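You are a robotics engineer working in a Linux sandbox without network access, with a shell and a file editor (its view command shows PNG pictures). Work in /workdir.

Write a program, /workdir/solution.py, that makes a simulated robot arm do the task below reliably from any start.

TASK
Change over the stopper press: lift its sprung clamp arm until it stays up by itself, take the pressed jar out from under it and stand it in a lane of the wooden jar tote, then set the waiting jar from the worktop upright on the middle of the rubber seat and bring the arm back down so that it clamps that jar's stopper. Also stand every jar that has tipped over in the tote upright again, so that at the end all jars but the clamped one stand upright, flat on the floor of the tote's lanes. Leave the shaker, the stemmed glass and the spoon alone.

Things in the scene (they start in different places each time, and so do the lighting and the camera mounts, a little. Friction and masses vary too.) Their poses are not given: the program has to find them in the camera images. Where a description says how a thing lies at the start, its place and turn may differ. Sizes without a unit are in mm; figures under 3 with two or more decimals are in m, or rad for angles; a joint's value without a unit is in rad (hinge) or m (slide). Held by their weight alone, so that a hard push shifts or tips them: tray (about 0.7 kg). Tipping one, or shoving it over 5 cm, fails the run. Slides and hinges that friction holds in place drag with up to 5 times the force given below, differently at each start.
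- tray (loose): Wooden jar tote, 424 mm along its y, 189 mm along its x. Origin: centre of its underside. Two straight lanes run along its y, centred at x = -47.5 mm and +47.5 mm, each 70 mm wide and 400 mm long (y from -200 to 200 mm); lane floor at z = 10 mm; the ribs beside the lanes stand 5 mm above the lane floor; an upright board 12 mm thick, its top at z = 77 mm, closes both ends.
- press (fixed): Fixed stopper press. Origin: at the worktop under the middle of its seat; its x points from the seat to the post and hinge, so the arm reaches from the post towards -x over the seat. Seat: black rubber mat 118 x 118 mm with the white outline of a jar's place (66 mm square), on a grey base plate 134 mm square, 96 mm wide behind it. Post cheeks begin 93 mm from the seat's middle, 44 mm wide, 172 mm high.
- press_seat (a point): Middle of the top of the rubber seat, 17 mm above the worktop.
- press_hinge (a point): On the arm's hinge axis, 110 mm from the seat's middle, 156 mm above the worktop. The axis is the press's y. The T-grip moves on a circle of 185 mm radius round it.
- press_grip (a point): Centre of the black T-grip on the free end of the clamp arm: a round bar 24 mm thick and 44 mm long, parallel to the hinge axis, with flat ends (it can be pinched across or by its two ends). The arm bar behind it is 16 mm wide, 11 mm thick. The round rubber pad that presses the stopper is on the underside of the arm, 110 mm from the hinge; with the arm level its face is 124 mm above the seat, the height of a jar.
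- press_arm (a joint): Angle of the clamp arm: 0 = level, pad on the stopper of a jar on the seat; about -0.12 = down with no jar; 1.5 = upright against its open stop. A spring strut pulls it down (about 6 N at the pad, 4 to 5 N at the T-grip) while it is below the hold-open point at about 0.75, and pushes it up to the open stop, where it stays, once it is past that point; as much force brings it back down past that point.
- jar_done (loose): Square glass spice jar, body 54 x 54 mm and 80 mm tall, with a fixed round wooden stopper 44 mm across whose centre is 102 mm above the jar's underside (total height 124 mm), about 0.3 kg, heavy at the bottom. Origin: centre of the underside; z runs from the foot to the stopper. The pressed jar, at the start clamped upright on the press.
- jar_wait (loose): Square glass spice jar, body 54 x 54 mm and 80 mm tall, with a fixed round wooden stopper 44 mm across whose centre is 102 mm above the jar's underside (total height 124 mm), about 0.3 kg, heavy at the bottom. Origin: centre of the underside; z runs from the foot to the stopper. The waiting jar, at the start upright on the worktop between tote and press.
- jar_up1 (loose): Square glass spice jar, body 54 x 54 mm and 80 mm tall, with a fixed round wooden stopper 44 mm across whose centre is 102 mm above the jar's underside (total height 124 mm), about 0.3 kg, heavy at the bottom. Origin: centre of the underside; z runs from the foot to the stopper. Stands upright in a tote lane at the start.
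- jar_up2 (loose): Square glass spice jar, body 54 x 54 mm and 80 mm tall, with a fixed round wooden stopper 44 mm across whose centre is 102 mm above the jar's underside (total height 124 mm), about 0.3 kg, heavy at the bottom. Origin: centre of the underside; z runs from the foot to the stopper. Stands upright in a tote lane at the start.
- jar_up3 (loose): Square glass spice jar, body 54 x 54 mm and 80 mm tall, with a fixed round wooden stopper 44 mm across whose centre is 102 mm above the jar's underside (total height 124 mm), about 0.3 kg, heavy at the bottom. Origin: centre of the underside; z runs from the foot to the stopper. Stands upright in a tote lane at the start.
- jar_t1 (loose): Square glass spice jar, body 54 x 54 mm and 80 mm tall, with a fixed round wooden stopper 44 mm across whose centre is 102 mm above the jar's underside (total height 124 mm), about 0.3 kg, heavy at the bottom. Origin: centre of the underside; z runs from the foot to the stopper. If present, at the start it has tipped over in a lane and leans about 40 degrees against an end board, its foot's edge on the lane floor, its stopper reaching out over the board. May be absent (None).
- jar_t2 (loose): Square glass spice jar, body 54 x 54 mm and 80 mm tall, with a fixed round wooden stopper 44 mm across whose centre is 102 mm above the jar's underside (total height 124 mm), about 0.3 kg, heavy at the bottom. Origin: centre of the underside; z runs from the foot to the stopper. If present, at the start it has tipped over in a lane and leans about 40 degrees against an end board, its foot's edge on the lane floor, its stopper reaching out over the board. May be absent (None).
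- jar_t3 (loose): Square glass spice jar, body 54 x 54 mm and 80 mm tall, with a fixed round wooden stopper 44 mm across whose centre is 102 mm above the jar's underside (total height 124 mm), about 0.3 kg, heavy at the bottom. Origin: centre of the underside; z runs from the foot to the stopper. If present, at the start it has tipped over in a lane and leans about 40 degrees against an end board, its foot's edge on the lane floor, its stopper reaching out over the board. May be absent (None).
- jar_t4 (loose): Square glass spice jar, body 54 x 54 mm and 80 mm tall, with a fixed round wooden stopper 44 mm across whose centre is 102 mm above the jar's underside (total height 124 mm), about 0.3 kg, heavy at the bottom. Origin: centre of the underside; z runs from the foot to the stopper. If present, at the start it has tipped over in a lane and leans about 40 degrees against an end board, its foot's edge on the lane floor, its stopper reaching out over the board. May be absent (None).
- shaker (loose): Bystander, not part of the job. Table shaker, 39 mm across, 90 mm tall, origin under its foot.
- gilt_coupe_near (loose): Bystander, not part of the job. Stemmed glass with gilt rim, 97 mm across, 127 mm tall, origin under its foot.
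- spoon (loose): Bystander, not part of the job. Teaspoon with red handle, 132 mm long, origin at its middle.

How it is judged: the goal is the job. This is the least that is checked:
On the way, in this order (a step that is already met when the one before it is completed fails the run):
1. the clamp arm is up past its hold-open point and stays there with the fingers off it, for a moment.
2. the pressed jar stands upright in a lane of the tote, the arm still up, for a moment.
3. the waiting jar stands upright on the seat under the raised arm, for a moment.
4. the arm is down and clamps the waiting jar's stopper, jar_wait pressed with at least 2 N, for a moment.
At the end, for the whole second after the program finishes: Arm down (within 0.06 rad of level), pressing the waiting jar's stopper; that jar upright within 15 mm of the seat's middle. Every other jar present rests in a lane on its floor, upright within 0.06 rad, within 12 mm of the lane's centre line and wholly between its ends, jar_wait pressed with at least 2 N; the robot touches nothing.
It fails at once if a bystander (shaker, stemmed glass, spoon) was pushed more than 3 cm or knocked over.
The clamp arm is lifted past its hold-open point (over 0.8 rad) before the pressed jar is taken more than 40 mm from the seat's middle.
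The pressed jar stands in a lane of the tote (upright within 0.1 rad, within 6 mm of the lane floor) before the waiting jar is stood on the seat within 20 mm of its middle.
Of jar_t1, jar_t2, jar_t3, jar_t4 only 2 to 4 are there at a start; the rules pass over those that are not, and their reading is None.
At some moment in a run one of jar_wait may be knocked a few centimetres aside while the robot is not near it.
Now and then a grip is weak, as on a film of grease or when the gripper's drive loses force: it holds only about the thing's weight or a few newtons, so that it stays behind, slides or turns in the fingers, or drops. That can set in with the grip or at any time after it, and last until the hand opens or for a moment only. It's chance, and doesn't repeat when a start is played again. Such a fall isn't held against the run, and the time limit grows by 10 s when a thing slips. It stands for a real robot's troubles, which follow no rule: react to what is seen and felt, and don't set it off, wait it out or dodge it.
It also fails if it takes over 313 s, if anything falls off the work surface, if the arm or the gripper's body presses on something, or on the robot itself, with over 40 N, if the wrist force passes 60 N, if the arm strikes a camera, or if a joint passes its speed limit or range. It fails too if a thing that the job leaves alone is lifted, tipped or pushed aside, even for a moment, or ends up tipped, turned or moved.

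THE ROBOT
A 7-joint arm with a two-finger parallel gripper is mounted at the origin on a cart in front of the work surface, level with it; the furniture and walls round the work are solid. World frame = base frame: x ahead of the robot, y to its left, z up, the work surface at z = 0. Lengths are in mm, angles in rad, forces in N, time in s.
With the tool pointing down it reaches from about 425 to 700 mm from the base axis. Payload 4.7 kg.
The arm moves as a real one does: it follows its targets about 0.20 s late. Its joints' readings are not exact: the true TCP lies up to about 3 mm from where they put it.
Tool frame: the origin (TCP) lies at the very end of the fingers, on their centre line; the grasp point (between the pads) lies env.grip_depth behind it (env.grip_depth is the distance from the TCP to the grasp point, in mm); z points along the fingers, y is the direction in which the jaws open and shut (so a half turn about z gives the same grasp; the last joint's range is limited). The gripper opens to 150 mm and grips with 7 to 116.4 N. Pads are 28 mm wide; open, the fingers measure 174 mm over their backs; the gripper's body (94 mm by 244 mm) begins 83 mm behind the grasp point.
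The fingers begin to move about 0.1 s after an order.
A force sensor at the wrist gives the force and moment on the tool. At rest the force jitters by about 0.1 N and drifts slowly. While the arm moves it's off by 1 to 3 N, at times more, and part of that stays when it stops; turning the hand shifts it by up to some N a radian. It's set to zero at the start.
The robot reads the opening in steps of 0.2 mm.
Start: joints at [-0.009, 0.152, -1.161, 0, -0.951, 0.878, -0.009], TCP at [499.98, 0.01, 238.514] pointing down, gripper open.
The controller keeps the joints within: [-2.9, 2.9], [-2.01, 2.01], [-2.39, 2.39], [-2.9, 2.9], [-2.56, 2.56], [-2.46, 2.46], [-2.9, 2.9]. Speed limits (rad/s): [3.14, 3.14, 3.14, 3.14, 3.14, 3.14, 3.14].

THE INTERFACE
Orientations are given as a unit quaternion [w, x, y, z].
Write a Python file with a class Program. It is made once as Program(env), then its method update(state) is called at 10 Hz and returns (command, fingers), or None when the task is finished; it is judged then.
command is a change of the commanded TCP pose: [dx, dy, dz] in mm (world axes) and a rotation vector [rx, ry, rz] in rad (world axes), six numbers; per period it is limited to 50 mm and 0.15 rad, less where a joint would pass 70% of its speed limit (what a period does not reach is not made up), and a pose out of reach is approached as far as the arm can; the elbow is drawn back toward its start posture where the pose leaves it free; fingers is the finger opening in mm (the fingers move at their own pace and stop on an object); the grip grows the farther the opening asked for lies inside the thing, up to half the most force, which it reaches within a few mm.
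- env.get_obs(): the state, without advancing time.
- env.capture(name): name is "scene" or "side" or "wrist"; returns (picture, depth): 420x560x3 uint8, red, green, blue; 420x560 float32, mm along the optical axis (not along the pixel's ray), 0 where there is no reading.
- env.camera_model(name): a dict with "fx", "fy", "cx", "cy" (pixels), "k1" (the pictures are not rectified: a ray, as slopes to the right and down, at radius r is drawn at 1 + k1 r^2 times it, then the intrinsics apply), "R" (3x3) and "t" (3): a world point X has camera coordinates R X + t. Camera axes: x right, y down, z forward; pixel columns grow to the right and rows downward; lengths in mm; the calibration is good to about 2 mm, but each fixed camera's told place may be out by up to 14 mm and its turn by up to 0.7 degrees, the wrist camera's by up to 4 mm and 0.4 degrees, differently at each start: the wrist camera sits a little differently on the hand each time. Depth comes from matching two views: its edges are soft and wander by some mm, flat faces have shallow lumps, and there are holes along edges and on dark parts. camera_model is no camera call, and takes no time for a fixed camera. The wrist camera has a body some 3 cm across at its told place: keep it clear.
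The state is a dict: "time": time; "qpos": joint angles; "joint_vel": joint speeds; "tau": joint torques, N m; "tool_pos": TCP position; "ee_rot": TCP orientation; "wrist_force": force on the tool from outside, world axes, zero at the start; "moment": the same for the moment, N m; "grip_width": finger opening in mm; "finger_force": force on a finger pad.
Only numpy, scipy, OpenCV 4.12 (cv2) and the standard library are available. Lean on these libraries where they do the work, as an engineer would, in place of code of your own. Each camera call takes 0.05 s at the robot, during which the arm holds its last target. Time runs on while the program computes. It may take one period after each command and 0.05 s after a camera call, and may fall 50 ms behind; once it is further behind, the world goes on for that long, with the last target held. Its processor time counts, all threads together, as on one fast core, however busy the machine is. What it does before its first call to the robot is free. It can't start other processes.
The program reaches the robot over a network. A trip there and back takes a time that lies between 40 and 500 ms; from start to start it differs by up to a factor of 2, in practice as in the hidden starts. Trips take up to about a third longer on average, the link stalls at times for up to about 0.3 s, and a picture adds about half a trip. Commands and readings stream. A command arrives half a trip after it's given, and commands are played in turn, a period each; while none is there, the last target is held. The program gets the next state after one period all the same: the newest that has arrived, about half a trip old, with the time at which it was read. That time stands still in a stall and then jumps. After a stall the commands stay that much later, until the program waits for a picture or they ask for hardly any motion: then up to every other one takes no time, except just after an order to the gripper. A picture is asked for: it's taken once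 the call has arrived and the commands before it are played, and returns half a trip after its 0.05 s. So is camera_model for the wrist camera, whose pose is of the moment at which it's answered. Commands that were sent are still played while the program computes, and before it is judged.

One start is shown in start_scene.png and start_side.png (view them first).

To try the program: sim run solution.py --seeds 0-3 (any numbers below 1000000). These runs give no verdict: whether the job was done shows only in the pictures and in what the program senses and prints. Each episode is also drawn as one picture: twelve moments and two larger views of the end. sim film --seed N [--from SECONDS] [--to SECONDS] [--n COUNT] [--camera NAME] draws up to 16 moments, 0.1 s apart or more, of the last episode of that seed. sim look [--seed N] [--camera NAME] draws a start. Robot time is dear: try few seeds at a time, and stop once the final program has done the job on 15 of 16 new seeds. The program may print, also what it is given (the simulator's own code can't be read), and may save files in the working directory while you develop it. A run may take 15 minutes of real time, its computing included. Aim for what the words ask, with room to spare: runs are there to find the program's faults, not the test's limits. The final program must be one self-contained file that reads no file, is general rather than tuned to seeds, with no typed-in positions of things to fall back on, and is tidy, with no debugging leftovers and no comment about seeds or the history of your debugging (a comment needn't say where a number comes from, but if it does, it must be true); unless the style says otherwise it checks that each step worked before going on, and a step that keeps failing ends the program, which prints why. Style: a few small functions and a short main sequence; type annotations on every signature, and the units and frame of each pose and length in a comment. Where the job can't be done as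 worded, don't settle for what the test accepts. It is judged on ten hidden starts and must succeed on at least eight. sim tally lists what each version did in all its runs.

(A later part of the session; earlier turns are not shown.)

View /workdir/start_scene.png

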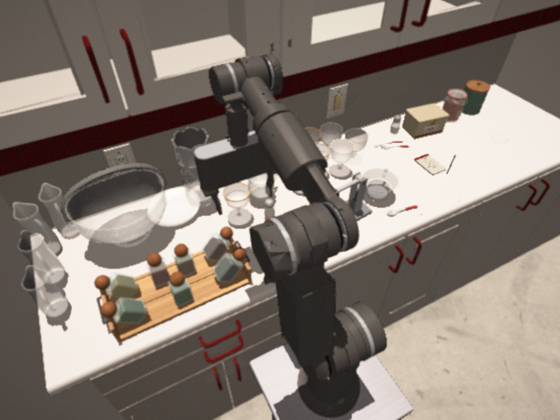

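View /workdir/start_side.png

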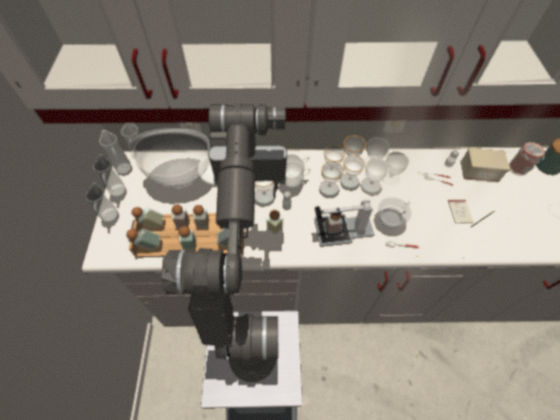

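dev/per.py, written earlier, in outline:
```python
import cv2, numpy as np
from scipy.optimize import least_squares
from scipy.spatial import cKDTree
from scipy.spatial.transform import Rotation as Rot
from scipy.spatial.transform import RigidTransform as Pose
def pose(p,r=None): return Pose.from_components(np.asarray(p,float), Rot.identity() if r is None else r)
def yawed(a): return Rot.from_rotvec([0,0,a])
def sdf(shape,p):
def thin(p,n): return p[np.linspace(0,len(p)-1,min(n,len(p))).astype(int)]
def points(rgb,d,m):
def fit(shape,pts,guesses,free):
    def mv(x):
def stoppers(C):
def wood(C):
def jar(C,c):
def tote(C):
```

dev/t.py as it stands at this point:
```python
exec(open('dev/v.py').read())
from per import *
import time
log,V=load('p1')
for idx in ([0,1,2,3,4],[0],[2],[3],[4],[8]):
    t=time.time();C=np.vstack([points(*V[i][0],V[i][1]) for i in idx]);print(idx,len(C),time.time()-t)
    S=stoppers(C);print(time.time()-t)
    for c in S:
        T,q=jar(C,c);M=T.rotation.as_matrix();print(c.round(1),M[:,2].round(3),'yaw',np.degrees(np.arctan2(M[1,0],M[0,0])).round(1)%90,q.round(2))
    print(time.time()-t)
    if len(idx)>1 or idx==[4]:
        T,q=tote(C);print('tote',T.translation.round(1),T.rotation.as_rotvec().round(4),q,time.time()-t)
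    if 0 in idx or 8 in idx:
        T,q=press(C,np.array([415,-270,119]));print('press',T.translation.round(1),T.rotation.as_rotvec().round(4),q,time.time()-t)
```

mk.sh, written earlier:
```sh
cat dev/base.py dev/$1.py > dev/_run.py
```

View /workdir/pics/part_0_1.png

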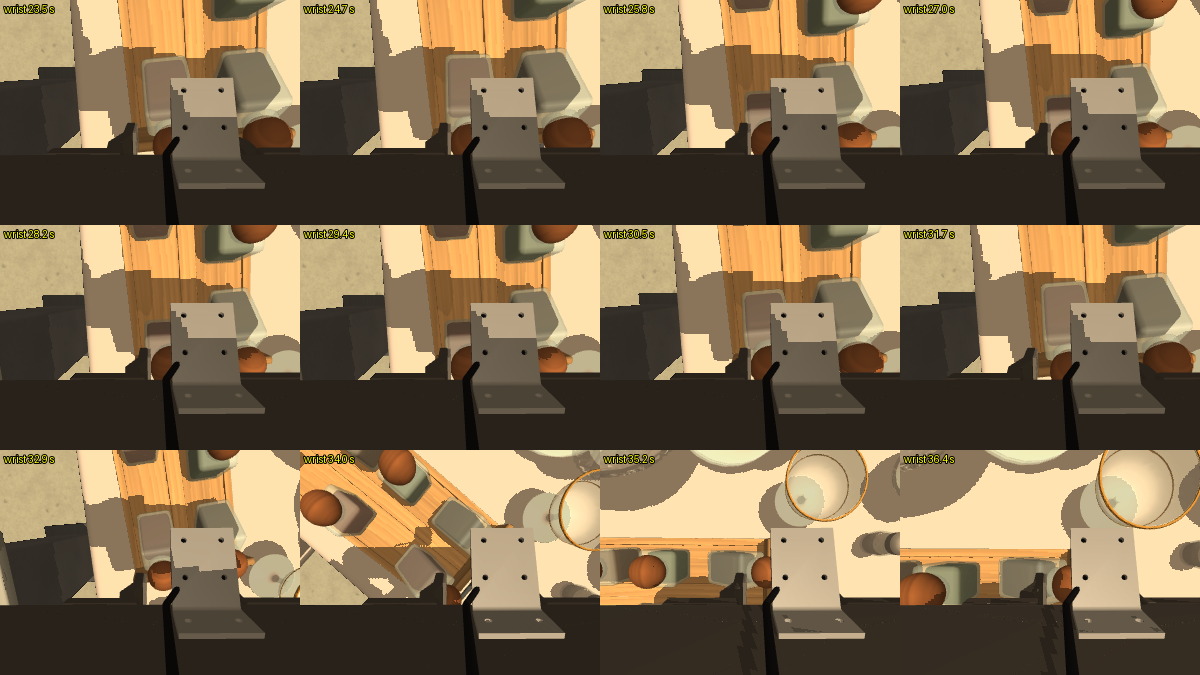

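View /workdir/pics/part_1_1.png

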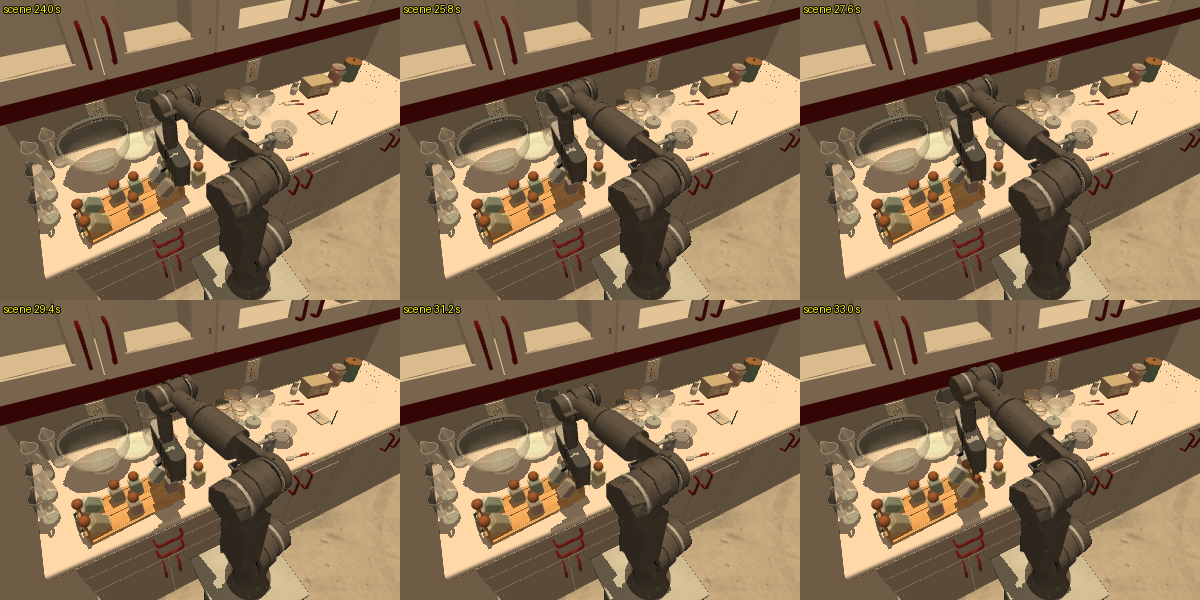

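```bash
cd /workdir; cat > dev/p3.py <<'E'
class Program(Base):
    name='p3'
    def run(s):
        s.f=0
        s.snap('side'); s.snap('scene')
        for y in (-370,-210,-50,110,270):
            yield from s.move([405,y,245],hand(0,0,-.13),v=300); yield from s.settle(); s.snap()
E
sh dev/mk.sh p3; sim run dev/_run.py --seeds 2-7 | grep -v drawn
cat > dev/t.py <<'E'
exec(open('dev/v.py').read())
from per import *
import per; per.print=lambda *a:None
ims=[];o=[]
for j in range(-6,0):
    log,V=load('p3',j)
    C=np.vstack([points(*V[i][0],V[i][1]) for i in range(2,7)])
    print('z0',np.median(C[abs(C[:,2])<7,2]).round(1),'start',log[0][0]['tool_pos'].round(1))
    S=stoppers(C);print([c.round().tolist() for c in S])
    T,q=tote(C);print('tote',T.translation.round(1),T.rotation.as_rotvec()[2].round(3),q)
    print('  in tote',sorted([T.inv().apply(c).round().tolist() for c in S]))
    h=C[(C[:,2]>150)&(C[:,2]<175)&(C[:,1]<0)&(C[:,0]<550),:3]
    T,q=press(C,np.median(h,0));print('press',T.translation.round(1),T.rotation.as_rotvec()[2].round(3),q)
    ims.append(top(C[:,:3],C[:,3:].astype(np.uint8),np.ones(len(C),bool),res=1.4,rad=2,xr=(280,750),zmax=240)[0])
    for (rgb,d),m,_ in V[:2]:
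        P=cloud(d,m)[d>0];k=(P[:,2]>740)&(P[:,0]>550)&(P[:,0]<700);k2=(P[:,2]>470)&(P[:,2]<520)&(P[:,0]>560)&(P[:,0]<700);k3=(P[:,1]>600)&(P[:,2]>320)&(P[:,0]<550)&(P[:,0]>300)
        print('   door',np.median(P[k,0]).round(),'valance',np.median(P[k2,0]).round(),'wall',np.median(P[k3,1]).round())
    o+=[V[2][0][0][...,::-1],V[5][0][0][...,::-1]]
cv2.imwrite('m.png',sheet(ims,2));cv2.imwrite('m2.png',sheet(o,4,.8))
E
OMP_NUM_THREADS=1 python3 dev/t.py
```

View /workdir/m.png

View /workdir/m2.png

```text
seed 2: ran (13.46 s)
  peaks (forces smoothed over 0.04 s; joint_speed as a share of its limit): {'wrist_N': 6.28, 'joint_speed': 0.21}
seed 3: ran (13.42 s)
  peaks (forces smoothed over 0.04 s; joint_speed as a share of its limit): {'wrist_N': 6.38, 'joint_speed': 0.22}
seed 4: ran (12.01 s)
  peaks (forces smoothed over 0.04 s; joint_speed as a share of its limit): {'wrist_N': 8.85, 'joint_speed': 0.22}
seed 5: ran (12.51 s)
  peaks (forces smoothed over 0.04 s; joint_speed as a share of its limit): {'wrist_N': 6.18, 'joint_speed': 0.22}
seed 6: ran (13.4 s)
  peaks (forces smoothed over 0.04 s; joint_speed as a share of its limit): {'wrist_N': 7.03, 'joint_speed': 0.21}
seed 7: ran (13.44 s)
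  peaks (forces smoothed over 0.04 s; joint_speed as a share of its limit): {'wrist_N': 6.61, 'joint_speed': 0.22}
6 run
z0 -2.5 start [495.2   1.7 229.4]
[[511.0, 200.0, 109.0], [505.0, -118.0, 100.0], [524.0, 348.0, 100.0], [504.0, 115.0, 110.0], [425.0, 359.0, 96.0], [416.0, 165.0, 110.0], [446.0, -255.0, 117.0]]
tote [459.7 160.   -1.7] -0.081 0.9273333333333333
  in tote [[-50.0, 195.0, 98.0], [-44.0, 1.0, 112.0], [20.0, -415.0, 119.0], [48.0, -42.0, 111.0], [48.0, 44.0, 111.0], [49.0, 193.0, 102.0], [68.0, -274.0, 101.0]]
press [ 444.1 -256.2   -2.1] -1.672 0.8413333333333334
   door 618.0 valance 640.0 wall 675.0
   door 601.0 valance 619.0 wall nan
z0 1.3 start [495.2   1.7 229.4]
[[428.0, 179.0, 114.0], [526.0, 220.0, 113.0], [523.0, 144.0, 113.0], [432.0, -104.0, 104.0], [424.0, 371.0, 105.0], [532.0, -16.0, 103.0], [521.0, 373.0, 104.0]]
tote [477.  167.9   2.4] 0.017 0.852
  in tote [[-50.0, -271.0, 102.0], [-49.0, 12.0, 112.0], [-49.0, 204.0, 103.0], [46.0, -24.0, 111.0], [48.0, 204.0, 102.0], [50.0, 51.0, 110.0], [52.0, -185.0, 100.0]]
press [ 418.1 -237.     2. ] -1.648 0.77
   door 609.0 valance 629.0 wall 659.0
   door 607.0 valance 628.0 wall nan
z0 -2.3 start [495.2   1.7 229.4]
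[[534.0, 394.0, 100.0], [426.0, 214.0, 110.0], [516.0, 167.0, 110.0], [502.0, 7.0, 100.0], [521.0, 241.0, 110.0], [460.0, -67.0, 101.0]]
tote [469.6 204.7  -1.5] -0.075 0.9033333333333333
  in tote [[-44.0, 6.0, 112.0], [11.0, -272.0, 103.0], [47.0, -195.0, 102.0], [49.0, -34.0, 111.0], [49.0, 40.0, 112.0], [50.0, 193.0, 101.0]]
press [ 409.5 -283.    -1.8] -1.609 0.8173333333333334
   door 606.0 valance 622.0 wall 660.0
   door 601.0 valance 620.0 wall nan
z0 -0.6 start [495.2   1.7 229.4]
[[434.0, 266.0, 111.0], [426.0, 72.0, 102.0], [514.0, -53.0, 101.0], [528.0, 220.0, 110.0], [532.0, 307.0, 111.0], [443.0, 463.0, 98.0], [452.0, -266.0, 118.0]]
tote [ 4.803e+02  2.534e+02 -3.000e-01] -0.039 0.844
  in tote [[-48.0, -183.0, 103.0], [-47.0, 11.0, 112.0], [-45.0, 208.0, 98.0], [-8.0, -521.0, 118.0], [45.0, -305.0, 101.0], [49.0, -32.0, 111.0], [50.0, 55.0, 111.0]]
press [ 447.  -270.4   -0.6] -1.7 0.7993333333333333
   door 607.0 valance 628.0 wall 669.0
   door 609.0 valance 629.0 wall nan
z0 4.3 start [495.2   1.7 229.4]
[[523.0, 389.0, 102.0], [519.0, 232.0, 115.0], [516.0, 147.0, 116.0], [419.0, 191.0, 116.0], [420.0, -120.0, 108.0], [512.0, -5.0, 103.0], [422.0, -76.0, 106.0]]
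tote [469.1 193.3   5.1] -0.024 0.876
  in tote [[-50.0, -4.0, 111.0], [-41.0, -315.0, 103.0], [-41.0, -271.0, 101.0], [48.0, -198.0, 98.0], [48.0, -45.0, 111.0], [49.0, 40.0, 110.0], [49.0, 197.0, 97.0]]
press [ 437.1 -270.2    4.4] -1.574 0.7453333333333333
   door 611.0 valance 632.0 wall 670.0
   door 609.0 valance 632.0 wall nan
z0 -0.8 start [495.2   1.7 229.4]
[[513.0, 158.0, 111.0], [503.0, 6.0, 98.0], [424.0, 211.0, 112.0], [516.0, 241.0, 111.0], [408.0, 14.0, 104.0], [453.0, -79.0, 102.0], [527.0, 399.0, 97.0], [432.0, 401.0, 102.0]]
tote [467.7 205.1  -0. ] -0.048 0.908
  in tote [[-50.0, -194.0, 104.0], [-45.0, 194.0, 102.0], [-44.0, 3.0, 112.0], [-1.0, -284.0, 102.0], [45.0, -198.0, 98.0], [46.0, 39.0, 111.0], [47.0, -45.0, 111.0], [50.0, 196.0, 97.0]]
press [ 445.7 -307.     0. ] -1.373 0.8906666666666667
   door 605.0 valance 624.0 wall 672.0
   door 597.0 valance 614.0 wall nan
numpy/_core/fromnumeric.py:3860: RuntimeWarning: Mean of empty slice.
  return _methods._mean(a, axis=axis, dtype=dtype,
numpy/_core/_methods.py:144: RuntimeWarning: invalid value encountered in scalar divide
  ret = ret.dtype.type(ret / rcount)
```

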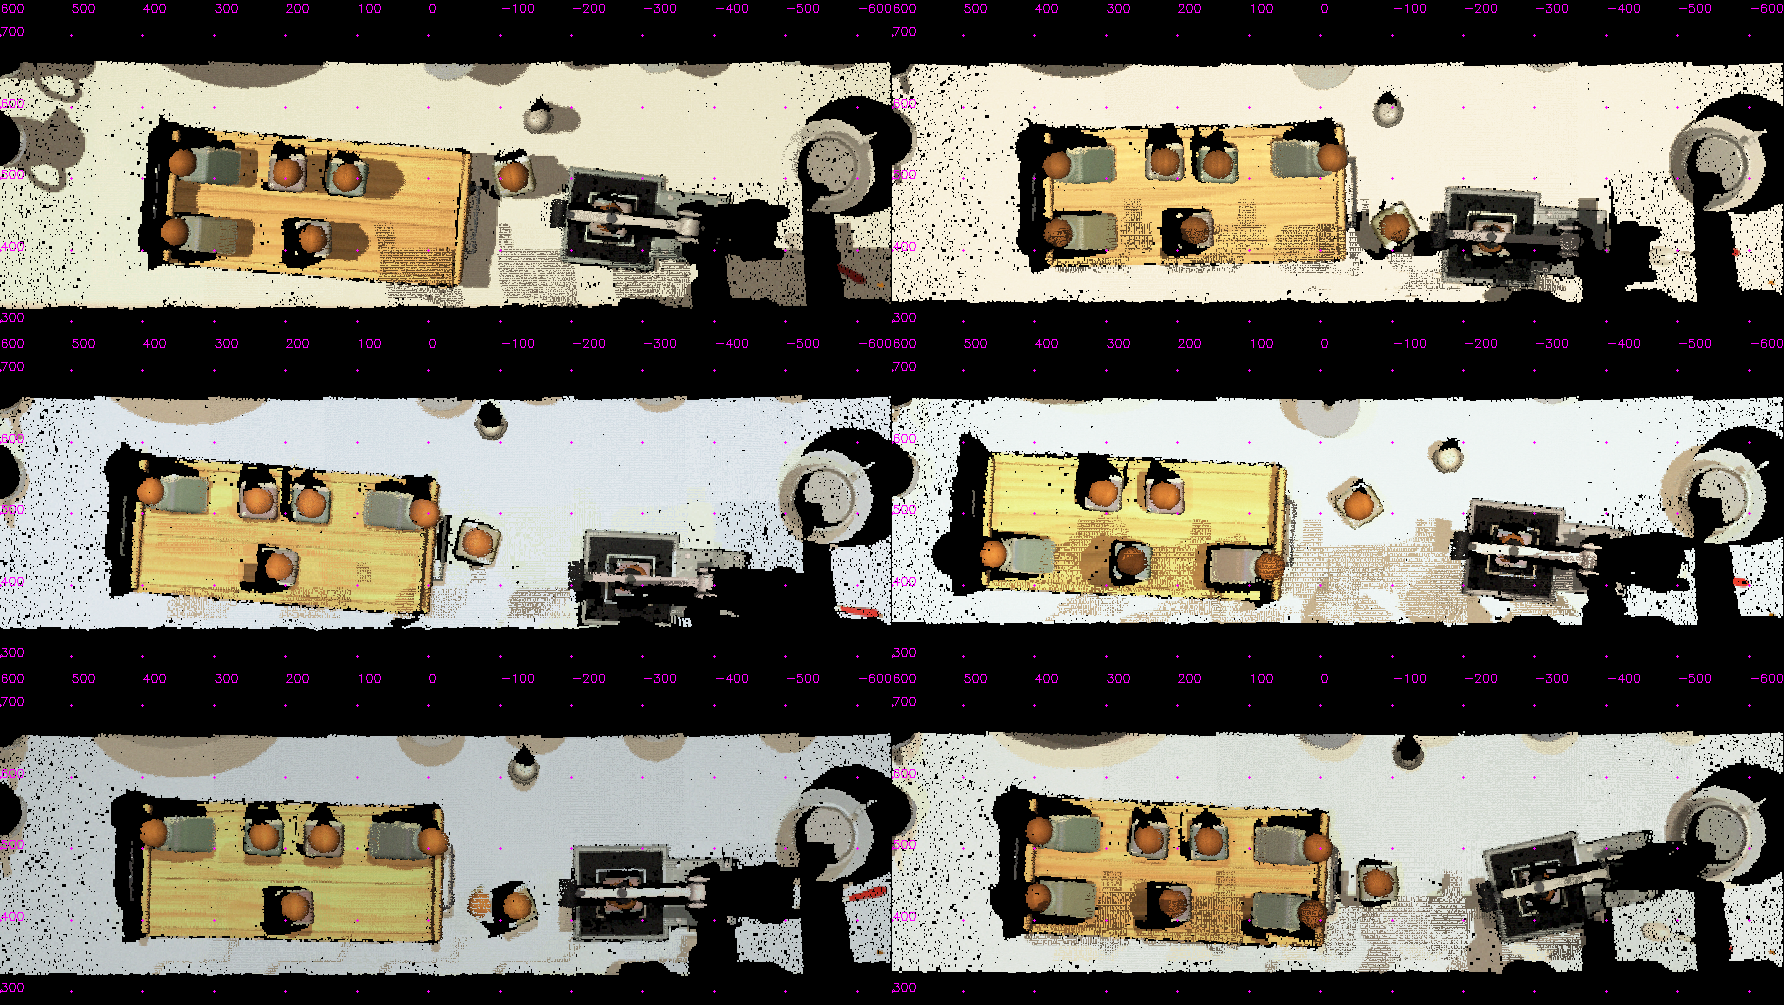

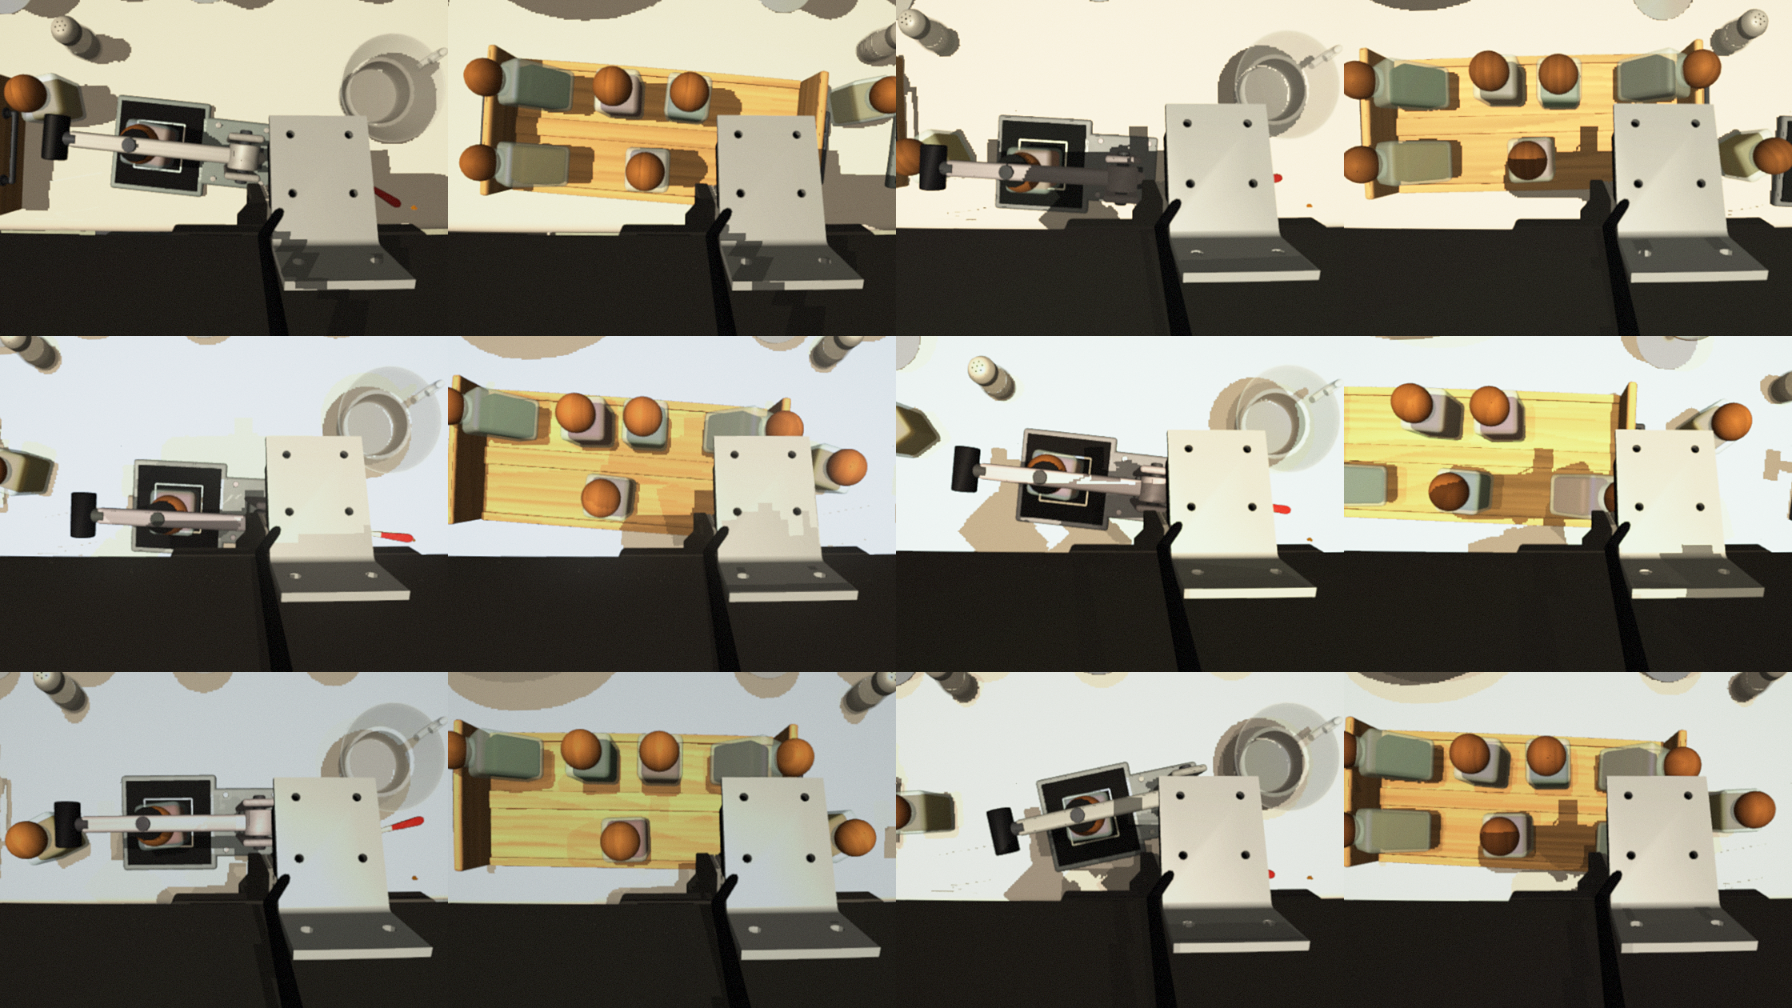

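```bash
cd /workdir; cat > solution.py <<'E'
"""Change over the stopper press and stand the tote's tipped jars up.

Everything is found with the wrist camera, by fitting box models to its depth points. Jars are
always held by the round stopper: a light pinch lets a tipped jar pivot upright on its foot's
edge, a firm one carries it.

Lengths are in mm, angles in rad, forces in N. Poses and points are in the world (base) frame
unless a comment names another. A jar's pose has its origin at the centre of the stopper.
"""
from dataclasses import dataclass
from itertools import product
from typing import Any, Callable, Generator, Sequence, TypeVar

import cv2
import numpy as np
from scipy.optimize import least_squares
from scipy.spatial import cKDTree
from scipy.spatial.transform import RigidTransform as Pose
from scipy.spatial.transform import Rotation, Slerp

T = TypeVar("T")
Array = np.ndarray
Steps = Generator[Array, None, T]  # yields one TCP command per period

# Shapes are unions of rounded boxes, one per row: centre, half sizes, corner radius (mm, own frame).
JAR = np.array([[0, 0, -62, 27, 27, 40, 4], [0, 0, -20, 15, 15, 6, 6], [0, 0, 0, 22, 22, 22, 22]])
TOTE = np.array([[0, 0, 5, 94.5, 212, 5, 0], [0, 0, 12, 12.5, 200, 3, 0]]
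                + [[x, 0, 12, 6, 200, 3, 0] for x in (-88.5, 88.5)]
                + [[0, y, 38.5, 94.5, 6, 38.5, 2] for y in (-206, 206)])
PRESS = np.array([[0, 0, 6.5, 67, 67, 6.5, 0], [0, 0, 8.5, 59, 59, 8.5, 0],
                  [110, 0, 6.5, 45, 48, 6.5, 0], [110, 0, 86, 17, 22, 86, 0],
                  [18, 0, 156, 92, 8, 5.5, 1], [-75, 0, 156, 12, 22, 12, 10]])  # clamp arm level
HAND = np.array([[0, 0, -155, 47, 122, 60, 0]]  # tool frame, fingers at OPEN
                + [[0, s * 39, -18, 14, 6, 18, 0] for s in (-1, 1)]
                + [[0, s * 48, -65, 14, 15, 30, 0] for s in (-1, 1)])

STOPPER_RADIUS, STOPPER_HEIGHT, JAR_HALF = 22.0, 102.0, 27.0  # mm
LANES, LANE_END, LANE_FLOOR = (-47.5, 47.5), 200.0, 10.0      # mm, tote frame: x, y, z
SEAT_HEIGHT, ARM_LENGTH = 17.0, 185.0                         # mm
HINGE = np.array([110.0, 0.0, 156.0])                         # mm, press frame
ARM_UP = 1.5                                                  # rad, the clamp arm's open stop

DOWN = Rotation.from_euler("y", np.pi)  # tool pointing down, jaws along y, camera ahead
YAW_RANGE = (-0.9, 2.25)                # rad, hand turns that keep the last joint in range
WRIST_LENGTH = 360.0                    # mm from the TCP back to the last pitch joint
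WRIST_MAX_X, WRIST_MAX_RADIUS = 475.0, 625.0  # mm: clear of the wall cabinets, and within reach
TRAVEL_HEIGHT = 165.0                   # mm, TCP z that clears every jar
OPEN = 66.0                             # mm, finger opening round a stopper or the T-grip
PINCHED = 43.75                         # mm, opening at which the pads touch either of them
GRIP_STIFFNESS = 20.0                   # N on a pad per mm of closing beyond that
TRIES = 5


class Failure(Exception):
    """The job cannot be finished; the message says why."""


@dataclass(eq=False)
class Jar:
    pose: Pose
    tint: Array  # shares of red, green and blue in the body's colour


@dataclass
class Scene:
    points: Array  # (n, 3) mm, everything that stands above the worktop
    jars: list[Jar]


# ---------------------------------------------------------------- geometry

def pose(position: Any, yaw: float = 0.0) -> Pose:
    """A level pose at `position` (mm), turned by `yaw` about z."""
    return Pose.from_components(np.asarray(position, float), Rotation.from_euler("z", yaw))


def hand(position: Any, yaw: float, lean: float = 0.0) -> Pose:
    """TCP pose at `position` (mm), pointing down but for a `lean` about the jaws' axis."""
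    turn = Rotation.from_euler("ZY", [yaw, lean])
    return Pose.from_components(np.asarray(position, float), turn * DOWN)


def raised(frame: Pose, height: float) -> Pose:
    """`frame` moved up by `height` mm."""
    return pose([0, 0, height]) * frame


def yaw_of(frame: Pose) -> Any:
    """Turn about z of the frame's y axis, which for the hand is the jaws' axis."""
    y = frame.rotation.apply([0, 1, 0])
    return np.arctan2(-y[..., 0], y[..., 1])


def tilt_of(frame: Pose) -> float:
    return float(np.arccos(np.clip(frame.rotation.apply([0, 0, 1])[2], -1, 1)))


def foot_in(frame: Pose, jar: Pose) -> Array:
    """Centre of the jar's underside, mm in `frame`."""
    return (frame.inv() * jar).apply([0, 0, -STOPPER_HEIGHT])


def distance(shape: Array, frames: Pose, points: Array) -> Array:
    """Signed distance (mm) of each point from `shape`, placed at one pose or at each of many."""
    inverse, boxes = frames.inv().as_matrix().astype(np.float32), shape.astype(np.float32)
    local = inverse[..., :3, :3] @ points.T.astype(np.float32) + inverse[..., :3, 3:]
    gaps = [np.abs(local - b[:3, None]) - b[3:6, None] + b[6] for b in boxes]
    return np.min([np.linalg.norm(np.maximum(g, 0), axis=-2) + np.minimum(g.max(-2), 0) - b[6]
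                   for g, b in zip(gaps, boxes)], axis=0)


def thin(rows: Array, count: int) -> Array:
    return rows[np.linspace(0, len(rows) - 1, min(count, len(rows))).astype(int)]


# ---------------------------------------------------------------- perception
# A cloud has one row per point: position (mm), unit normal, colour relative to the worktop's.

def to_cloud(picture: Array, depth: Array, camera: dict) -> Array:
    """The cloud of one wrist picture, without the hand's body and the smeared depth edges."""
    smooth = cv2.morphologyEx(depth, cv2.MORPH_GRADIENT, np.ones((3, 3), np.uint8)) < 8
    keep = (smooth & (depth > 215))[::2, ::2]
    rows, columns = np.indices(keep.shape) * 2.0
    matrix = np.array([[camera["fx"], 0, camera["cx"]], [0, camera["fy"], camera["cy"]], [0, 0, 1]])
    rays = cv2.undistortPoints(np.dstack([columns, rows]).reshape(-1, 2), matrix,
                               np.array([camera["k1"], 0, 0, 0])).reshape(*keep.shape, 2)
    grid = np.dstack([rays, np.ones(keep.shape)]) * depth[::2, ::2, None]
    grid = (grid - camera["t"]) @ camera["R"]
    points, normals = grid[keep], np.cross(*np.gradient(grid, axis=(0, 1)))[keep]
    normals /= np.linalg.norm(normals, axis=1, keepdims=True) + 1e-9
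    colours = picture[::2, ::2][keep]
    white = np.percentile(colours[np.abs(points[:, 2]) < 7], 75, axis=0)
    return np.hstack([points, normals, colours / white])[points[:, 2] > -10]


def wooden(cloud: Array) -> Array:
    return (cloud[:, 8] < 0.62 * cloud[:, 6]) & (cloud[:, 6] > 0.08)


def fit(shape: Array, points: Array, guesses: Pose, free: list[int]) -> Pose:
    """Refine the best of `guesses` over its `free` axes (0-2 shifts, 3-5 turns, own frame)."""
    scores = (1 / (1 + (distance(shape, guesses, thin(points, 300)) / 4) ** 2)).sum(axis=1)
    start = guesses[int(scores.argmax())]
    near = thin(points[np.abs(distance(shape, start, points)) < 10], 2000)

    def moved(values: Array) -> Pose:
        change = np.zeros(6)
        change[free] = values - 100  # the offset gives the differences a step of 0.1 mm
        return start * Pose.from_components(change[:3], Rotation.from_rotvec(change[3:] / 100))

    best = least_squares(lambda v: distance(shape, moved(v), near).astype(float),
                         np.full(len(free), 100.0), loss="cauchy", f_scale=1.5, diff_step=1e-3,
                         ftol=1e-4, max_nfev=20)
    return moved(best.x)


def find_fixture(name: str, shape: Array, floor: Array, points: Array) -> Pose:
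    """Fit `shape` to `points`, starting from the rectangle round the largest patch of `floor`."""
    cell = 4.0  # mm
    if len(floor) < 300:
        raise Failure(f"cannot see the {name}")
    cells = np.floor(floor[:, :2] / cell).astype(int)
    corner = cells.min(axis=0)
    grid = np.zeros(np.ptp(cells, axis=0) + 1, np.uint8)
    grid[tuple((cells - corner).T)] = 1
    grid = cv2.morphologyEx(grid, cv2.MORPH_OPEN, np.ones((2, 2)))
    labels = cv2.connectedComponents(cv2.dilate(grid, np.ones((7, 7))))[1] * grid
    patch = np.argwhere(labels == np.bincount(labels[labels > 0]).argmax())
    centre, _, degrees = cv2.minAreaRect(((patch + corner) * cell).astype(np.float32))
    guesses = Pose.concatenate([pose([*centre, 0], np.radians(degrees + 90 * k)) for k in range(4)])
    points = points[np.linalg.norm(points[:, :2] - centre, axis=1) < 1.2 * np.abs(shape[:, :2]).max() + 20]
    return fit(shape, points, guesses, [0, 1, 2, 5])


def find_tote(cloud: Array) -> Pose:
    """The tote's pose, with its x pointing away from the robot."""
    wood = cloud[wooden(cloud) & (cloud[:, 2] > 6) & (cloud[:, 2] < 80), :3]
    tote = find_fixture("tote", TOTE, wood[wood[:, 2] < 19], wood)
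    return pose(tote.translation, (yaw_of(tote) + np.pi / 2) % np.pi - np.pi / 2)


def find_press(cloud: Array) -> Pose:
    """The press's pose, while its clamp arm is level."""
    rest = cloud[~wooden(cloud) & (cloud[:, 2] > 8)]
    mat = rest[(np.abs(rest[:, 2] - SEAT_HEIGHT) < 4) & (rest[:, 5] > 0.8) & (rest[:, 7] < 0.35)]
    return find_fixture("press", PRESS, mat, rest[:, :3])


def find_stoppers(cloud: Array) -> list[Array]:
    """Stopper centres (mm): where the normals of wooden points meet, one radius in."""
    wood = cloud[wooden(cloud) & (cloud[:, 2] > 20)]
    votes = wood[:, :3] - STOPPER_RADIUS * wood[:, 3:6]
    support = cKDTree(votes).query_ball_point(votes, 5, return_length=True)
    centres = []
    while support.max(initial=0) >= 15:
        guess = votes[support.argmax()]
        offsets = np.linalg.norm(votes - guess, axis=1)
        ball = wood[offsets < 12]
        support[offsets < 14] = 0
        best = least_squares(lambda c: np.linalg.norm(ball[:, :3] - c, axis=1) - STOPPER_RADIUS,
                             guess, loss="cauchy")
        round_both_ways = np.linalg.eigvalsh(np.cov(ball[:, 3:6].T))[1] > 0.05
        if round_both_ways and len(ball) >= 35 and np.mean(np.abs(best.fun) < 1) > 0.65:
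            centres.append(best.x)
            support[np.linalg.norm(votes - best.x, axis=1) < 30] = 0
    return centres


def jar_turns() -> Rotation:
    """Orientations that a resting jar may have, about 10 degrees apart."""
    return Rotation.from_euler("ZYZ", [
        (heading, tilt, spin) for tilt in np.radians(np.arange(0, 111, 10))
        for heading in np.linspace(0, 2 * np.pi, 1 + int(30 * np.sin(tilt)), endpoint=False)
        for spin in np.radians(np.arange(0, 90, 15 if tilt < 0.4 else 45))])


def find_jar(glass: Array, stopper: Array) -> Jar:
    """The jar whose stopper is at `stopper` (mm); `glass` is the cloud without the fixtures."""
    reach = np.linalg.norm(glass[:, :3] - stopper, axis=1)
    body = glass[(reach > STOPPER_RADIUS + 3) & (reach < 110)]
    turns = jar_turns()
    up = turns.as_matrix()[:, 2]
    lowest = stopper[2] - STOPPER_HEIGHT * up[:, 2] - JAR_HALF * np.abs(up[:, :2]).sum(axis=1)
    turns = turns[lowest > -12]
    # A body has something seen on top of it all along its axis.
    axis = stopper - np.array([35, 60, 85])[:, None, None] * turns.apply([0, 0, 1])
    above = cKDTree(glass[:, :2]).query(axis[..., :2], k=60)
    covered = ((glass[above[1], 2] > axis[..., 2:] + 10) & (above[0] < 20)).any(axis=2).sum(axis=0)
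    guesses = Pose.from_components(stopper, turns[covered == covered.max()])
    found = fit(JAR, body[:, :3], guesses, [3, 4, 5])
    colour = np.median(body[np.abs(distance(JAR, found, body[:, :3])) < 10, 6:], axis=0)
    return Jar(found, colour / colour.sum())


def find_scene(cloud: Array, tote: Pose, press: Pose) -> Scene:
    high = cloud[cloud[:, 2] > 20]
    glass = high[(distance(TOTE, tote, high[:, :3]) > 4) & (distance(PRESS, press, high[:, :3]) > 4)]
    return Scene(high[::3, :3], [find_jar(glass, centre) for centre in find_stoppers(cloud)])
E
cat > dev/t.py <<'E'
exec(open('dev/v.py').read())
sys.path.insert(0,'.')
from solution import *
import time
sets=[[v for v in load('p1')[1][:5]]]+[load('p3',j)[1][2:7] for j in range(-6,0)]
for V in sets:
    t=time.time()
    Cs=[to_cloud(*v[0],v[1]) for v in V];C=np.vstack(Cs)
    C[:,2]-=np.median(C[abs(C[:,2])<7,2]); t1=time.time()
    to=find_tote(C);pr=find_press(C);t2=time.time()
    print('tote',to.translation.round(1),yaw_of(to).round(3),'press',pr.translation.round(1),yaw_of(pr).round(3))
    sc=find_scene(C,to,pr);print('   times',t1-t,t2-t1,time.time()-t2)
    for j in sc.jars: print('   ',to.inv().apply(j.pose.translation).round(1),foot_in(to,j.pose).round(1),'tilt',round(tilt_of(j.pose),3),'yaw',np.degrees((yaw_of(j.pose)-yaw_of(to)+np.pi/4)%(np.pi/2)-np.pi/4).round(1),j.tint.round(3))
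E
OMP_NUM_THREADS=1 python3 dev/t.py
```

```text
tote [474.1 284.5   0.8] 0.095 press [ 416.4 -268.     0.6] -1.547
   times 0.07843995094299316 0.045909881591796875 0.3856546878814697
    [  48.1 -198.4   97.8] [  49.1 -123.5   28.5] tilt 0.824 yaw -0.9 [0.345 0.336 0.318]
    [ 49.6 -43.3 111.1] [50.1 57.8 97.4] tilt 1.436 yaw 6.3 [0.486 0.313 0.201]
    [ 51.3  41.7 111.1] [52.5 43.5  9.1] tilt 0.021 yaw 2.4 [0.364 0.335 0.301]
    [ -41.8 -310.8  101.9] [ -44.9 -308.5   -0. ] tilt 0.038 yaw 4.8 [0.359 0.348 0.293]
    [-49.2  -1.3 111.5] [-52.5  -1.    9.6] tilt 0.033 yaw -2.1 [0.378 0.322 0.3  ]
    [-47.2 192.7 103.7] [-52.  125.4  27.2] tilt 0.723 yaw -1.5 [0.366 0.347 0.287]
    [ 47.4 196.2  97.4] [ 49.6 121.   28.6] tilt 0.83 yaw 1.7 [0.331 0.351 0.318]
    [ -45.7 -196.8   98.9] [  54.4 -187.1   81.6] tilt 1.401 yaw 12.0 [0.388 0.319 0.293]
    [  83.5 -223.    63.7] [  23.6 -140.5   67.7] tilt 1.61 yaw 33.4 [0.346 0.337 0.317]
    [ -79.2 -223.    66.3] [ -21.6 -138.9   69.4] tilt 1.602 yaw -36.4 [0.365 0.325 0.31 ]
tote [460.1 159.9   0.7] -0.082 press [ 433.8 -270.4    0.9] -0.268
   times 0.07041501998901367 0.06464195251464844 0.30059194564819336
    [  67.6 -273.6  101.5] [  69.  -274.5   -0.5] tilt 0.017 yaw 16.1 [0.358 0.348 0.294]
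    [ 47.4 -41.4 111.4] [ 49.5 -39.2   9.4] tilt 0.03 yaw -1.8 [0.339 0.347 0.313]
    [ 46.9  44.  111.2] [47.4 46.5  9.2] tilt 0.025 yaw 1.1 [0.36  0.322 0.318]
    [-44.3   1.3 111.9] [-45.4   2.5   9.9] tilt 0.016 yaw 4.4 [0.348 0.334 0.319]
    [ 48.3 193.1 101.9] [ 51.1 123.7  27.2] tilt 0.749 yaw 1.4 [0.329 0.358 0.313]
    [-50.8 195.3  97.8] [-54.5 120.1  29. ] tilt 0.83 yaw -1.2 [0.376 0.35  0.274]
    [  19.9 -414.3  118.4] [  17.7 -314.2  138. ] tilt 1.764 yaw -10.0 [0.334 0.326 0.34 ]
tote [477.  179.2   1. ] 0.021 press [ 417.2 -271.6    1.2] 1.561
   times 0.05815315246582031 0.05250096321105957 0.3215963840484619
    [ 45.1 -35.5 110.8] [ 45.3 -34.3   8.8] tilt 0.011 yaw -0.4 [0.329 0.362 0.31 ]
    [  50.7 -196.6  100.6] [  52.3 -126.1   26.9] tilt 0.763 yaw -1.8 [0.336 0.351 0.313]
    [ 50.2  39.2 110.5] [51.6 41.   8.5] tilt 0.022 yaw -2.8 [0.354 0.344 0.302]
    [-49.1   0.7 111.7] [-50.6   2.6   9.8] tilt 0.023 yaw 0.2 [0.38  0.333 0.287]
    [ 48.1 192.6 102.1] [ 50.3 124.2  26.5] tilt 0.735 yaw 1.2 [0.329 0.365 0.307]
    [-48.8 193.1 103. ] [-51.9 124.5  27.6] tilt 0.739 yaw -1.1 [0.37  0.358 0.272]
    [ -69.3 -418.3  117. ] [ -68.7 -419.2   15. ] tilt 0.01 yaw -1.9 [0.363 0.335 0.302]
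    [ -22.1 -191.3   64.8] [  70.7 -148.9   62.9] tilt 1.552 yaw 25.6 [0.336 0.351 0.313]
    [ -51.  -281.9  102.6] [ -54.1 -283.7    0.6] tilt 0.035 yaw 29.3 [0.364 0.361 0.274]
tote [470.  204.8   0.9] -0.076 press [ 407.8 -282.4    0.6] -1.634
   times 0.05226635932922363 0.045564889907836914 0.3562285900115967
    [ 49.  -34.9 110.8] [49.2 66.  95.8] tilt 1.424 yaw 8.4 [0.458 0.354 0.188]
    [  10.8 -273.4  101.4] [  11.5 -271.1   -0.5] tilt 0.023 yaw -11.7 [0.379 0.351 0.27 ]
    [  46.9 -195.1  101.7] [  52.6 -125.7   27.1] tilt 0.751 yaw -3.4 [0.356 0.35  0.294]
    [ 48.4  39.4 110.5] [ 49.2 -61.5  95.2] tilt 1.421 yaw 8.5 [0.477 0.346 0.178]
    [-44.6   5.2 111.6] [-47.6   5.9   9.6] tilt 0.03 yaw -2.4 [0.373 0.342 0.285]
    [ 49.6 193.5 101.4] [ 52.1 124.6  26.3] tilt 0.742 yaw 0.9 [0.346 0.367 0.288]
    [  20.4 -280.9   66.8] [  32.7 -184.7   98.2] tilt 1.884 yaw -6.3 [0.507 0.327 0.167]
    [ -26.1 -492.9  122.3] [ -36.3 -486.    21. ] tilt 0.121 yaw 3.7 [0.373 0.325 0.303]
    [30.4 32.7 74.7] [ 56.8 -64.7  59.4] tilt 1.42 yaw 14.7 [0.353 0.347 0.3  ]
tote [4.813e+02 2.650e+02 2.000e-01] -0.046 press [ 435.2 -281.3    0.6] -0.18
   times 0.052301883697509766 0.06606626510620117 0.43366479873657227
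    [  46.9 -316.1  101.3] [  48.6 -313.5   -0.6] tilt 0.031 yaw 34.0 [0.384 0.355 0.261]
    [ 48.7 -43.1 111. ] [ 49.3 -41.3   9.1] tilt 0.019 yaw 3.6 [0.386 0.329 0.284]
    [ -46.7 -195.4  102.7] [ -47.5 -125.9   28.1] tilt 0.75 yaw 0.4 [0.386 0.335 0.279]
    [ 49.1  43.9 111. ] [50.9 45.   9.1] tilt 0.02 yaw -4.2 [0.369 0.336 0.296]
    [-47.5  -1.3 111.6] [-47.7   2.    9.7] tilt 0.032 yaw -2.9 [0.377 0.363 0.26 ]
    [-46.7 196.2  98.2] [-42.  121.4  29. ] tilt 0.826 yaw 2.9 [0.344 0.358 0.297]
    [  -4.2 -532.2  118.1] [   4.8 -432.8  139. ] tilt 1.777 yaw -21.5 [0.368 0.332 0.3  ]
    [ 34.7 -49.5  75.1] [-51.2   3.1  58.9] tilt 1.411 yaw -31.0 [0.367 0.367 0.266]
    [ 74.9 217.2  63.4] [-16.6 173.2  53.8] tilt 1.477 yaw 30.9 [0.366 0.335 0.299]
    [ -82.5 -222.4   66.8] [ -23.6 -139.3   71.1] tilt 1.613 yaw -37.9 [0.387 0.333 0.279]
tote [468.6 193.2   1.1] -0.017 press [ 459.2 -270.3    0.5] -1.48
   times 0.05486607551574707 0.04322242736816406 0.360959529876709
    [ 48.5 -44.8 110.4] [ 49.3 -44.3   8.5] tilt 0.01 yaw -0.1 [0.389 0.338 0.273]
    [  46.5 -197.6   97.3] [  49.3 -122.3   28.5] tilt 0.831 yaw -2.2 [0.355 0.348 0.297]
    [ 49.8  39.8 109.8] [49.5 40.4  7.8] tilt 0.007 yaw -2.4 [0.344 0.364 0.292]
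    [ -43.2 -314.6  102. ] [ -35.3 -217.6   71.7] tilt 1.269 yaw 17.9 [0.518 0.326 0.156]
    [-49.8  -3.2 111.6] [-51.   -2.4   9.6] tilt 0.015 yaw 2.8 [0.407 0.323 0.271]
    [ 51.9 196.4  96.3] [ 54.5 120.7  28. ] tilt 0.837 yaw 1.7 [0.342 0.368 0.29 ]
    [ -42.1 -270.1  100.7] [ -50.  -370.3   83.3] tilt 1.399 yaw -3.9 [0.532 0.324 0.143]
    [ -25.3 -465.3  118.2] [ -56.6 -549.4  166.6] tilt 2.065 yaw 42.0 [0.352 0.334 0.314]
    [-41.2  -9.6  75.1] [ 59.3 -12.5  57.9] tilt 1.401 yaw -1.7 [0.36  0.354 0.285]
    [  77.7 -189.6   64.8] [  -6.5 -132.1   65. ] tilt 1.572 yaw -34.5 [0.354 0.349 0.297]
tote [467.3 204.9   0.7] -0.051 press [ 445.6 -307.1    1. ] -1.371
   times 0.05342364311218262 0.036865234375 0.41034698486328125
    [  45.5 -197.2   98.2] [  49.  -123.2   28.1] tilt 0.813 yaw -1.9 [0.366 0.342 0.292]
    [ 47.9 -44.9 111.3] [ 48.2 -43.2   9.4] tilt 0.017 yaw 4.2 [0.339 0.353 0.309]
    [ 46.6  39.1 111.2] [46.6 42.   9.2] tilt 0.028 yaw -0.2 [0.362 0.342 0.296]
    [ -49.1 -193.9  104.3] [ -51.5 -127.6   26.8] tilt 0.707 yaw 1.2 [0.349 0.352 0.299]
    [   0.  -284.3  101.8] [-8.000e-01 -2.839e+02 -2.000e-01] tilt 0.009 yaw 6.8 [0.372 0.354 0.274]
    [-43.5   3.3 112.2] [-46.1   4.4  10.2] tilt 0.028 yaw 2.1 [0.389 0.334 0.276]
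    [ 50.1 196.4  97.2] [ 51.2 121.2  28.3] tilt 0.83 yaw 0.8 [0.341 0.364 0.295]
    [-44.9 194.1 102.4] [-42.4 124.3  28. ] tilt 0.754 yaw 1.2 [0.372 0.359 0.269]
    [-77.2 218.4  62.7] [-24.2 132.5  77.4] tilt 1.716 yaw 30.7 [0.372 0.359 0.269]
    [ -82.9 -191.    66.1] [   2.3 -135.1   69.1] tilt 1.6 yaw 31.6 [0.348 0.353 0.3  ]
    [ 85.  219.7  62.4] [ 31.3 133.   64.7] tilt 1.594 yaw -32.9 [0.341 0.364 0.295]
```

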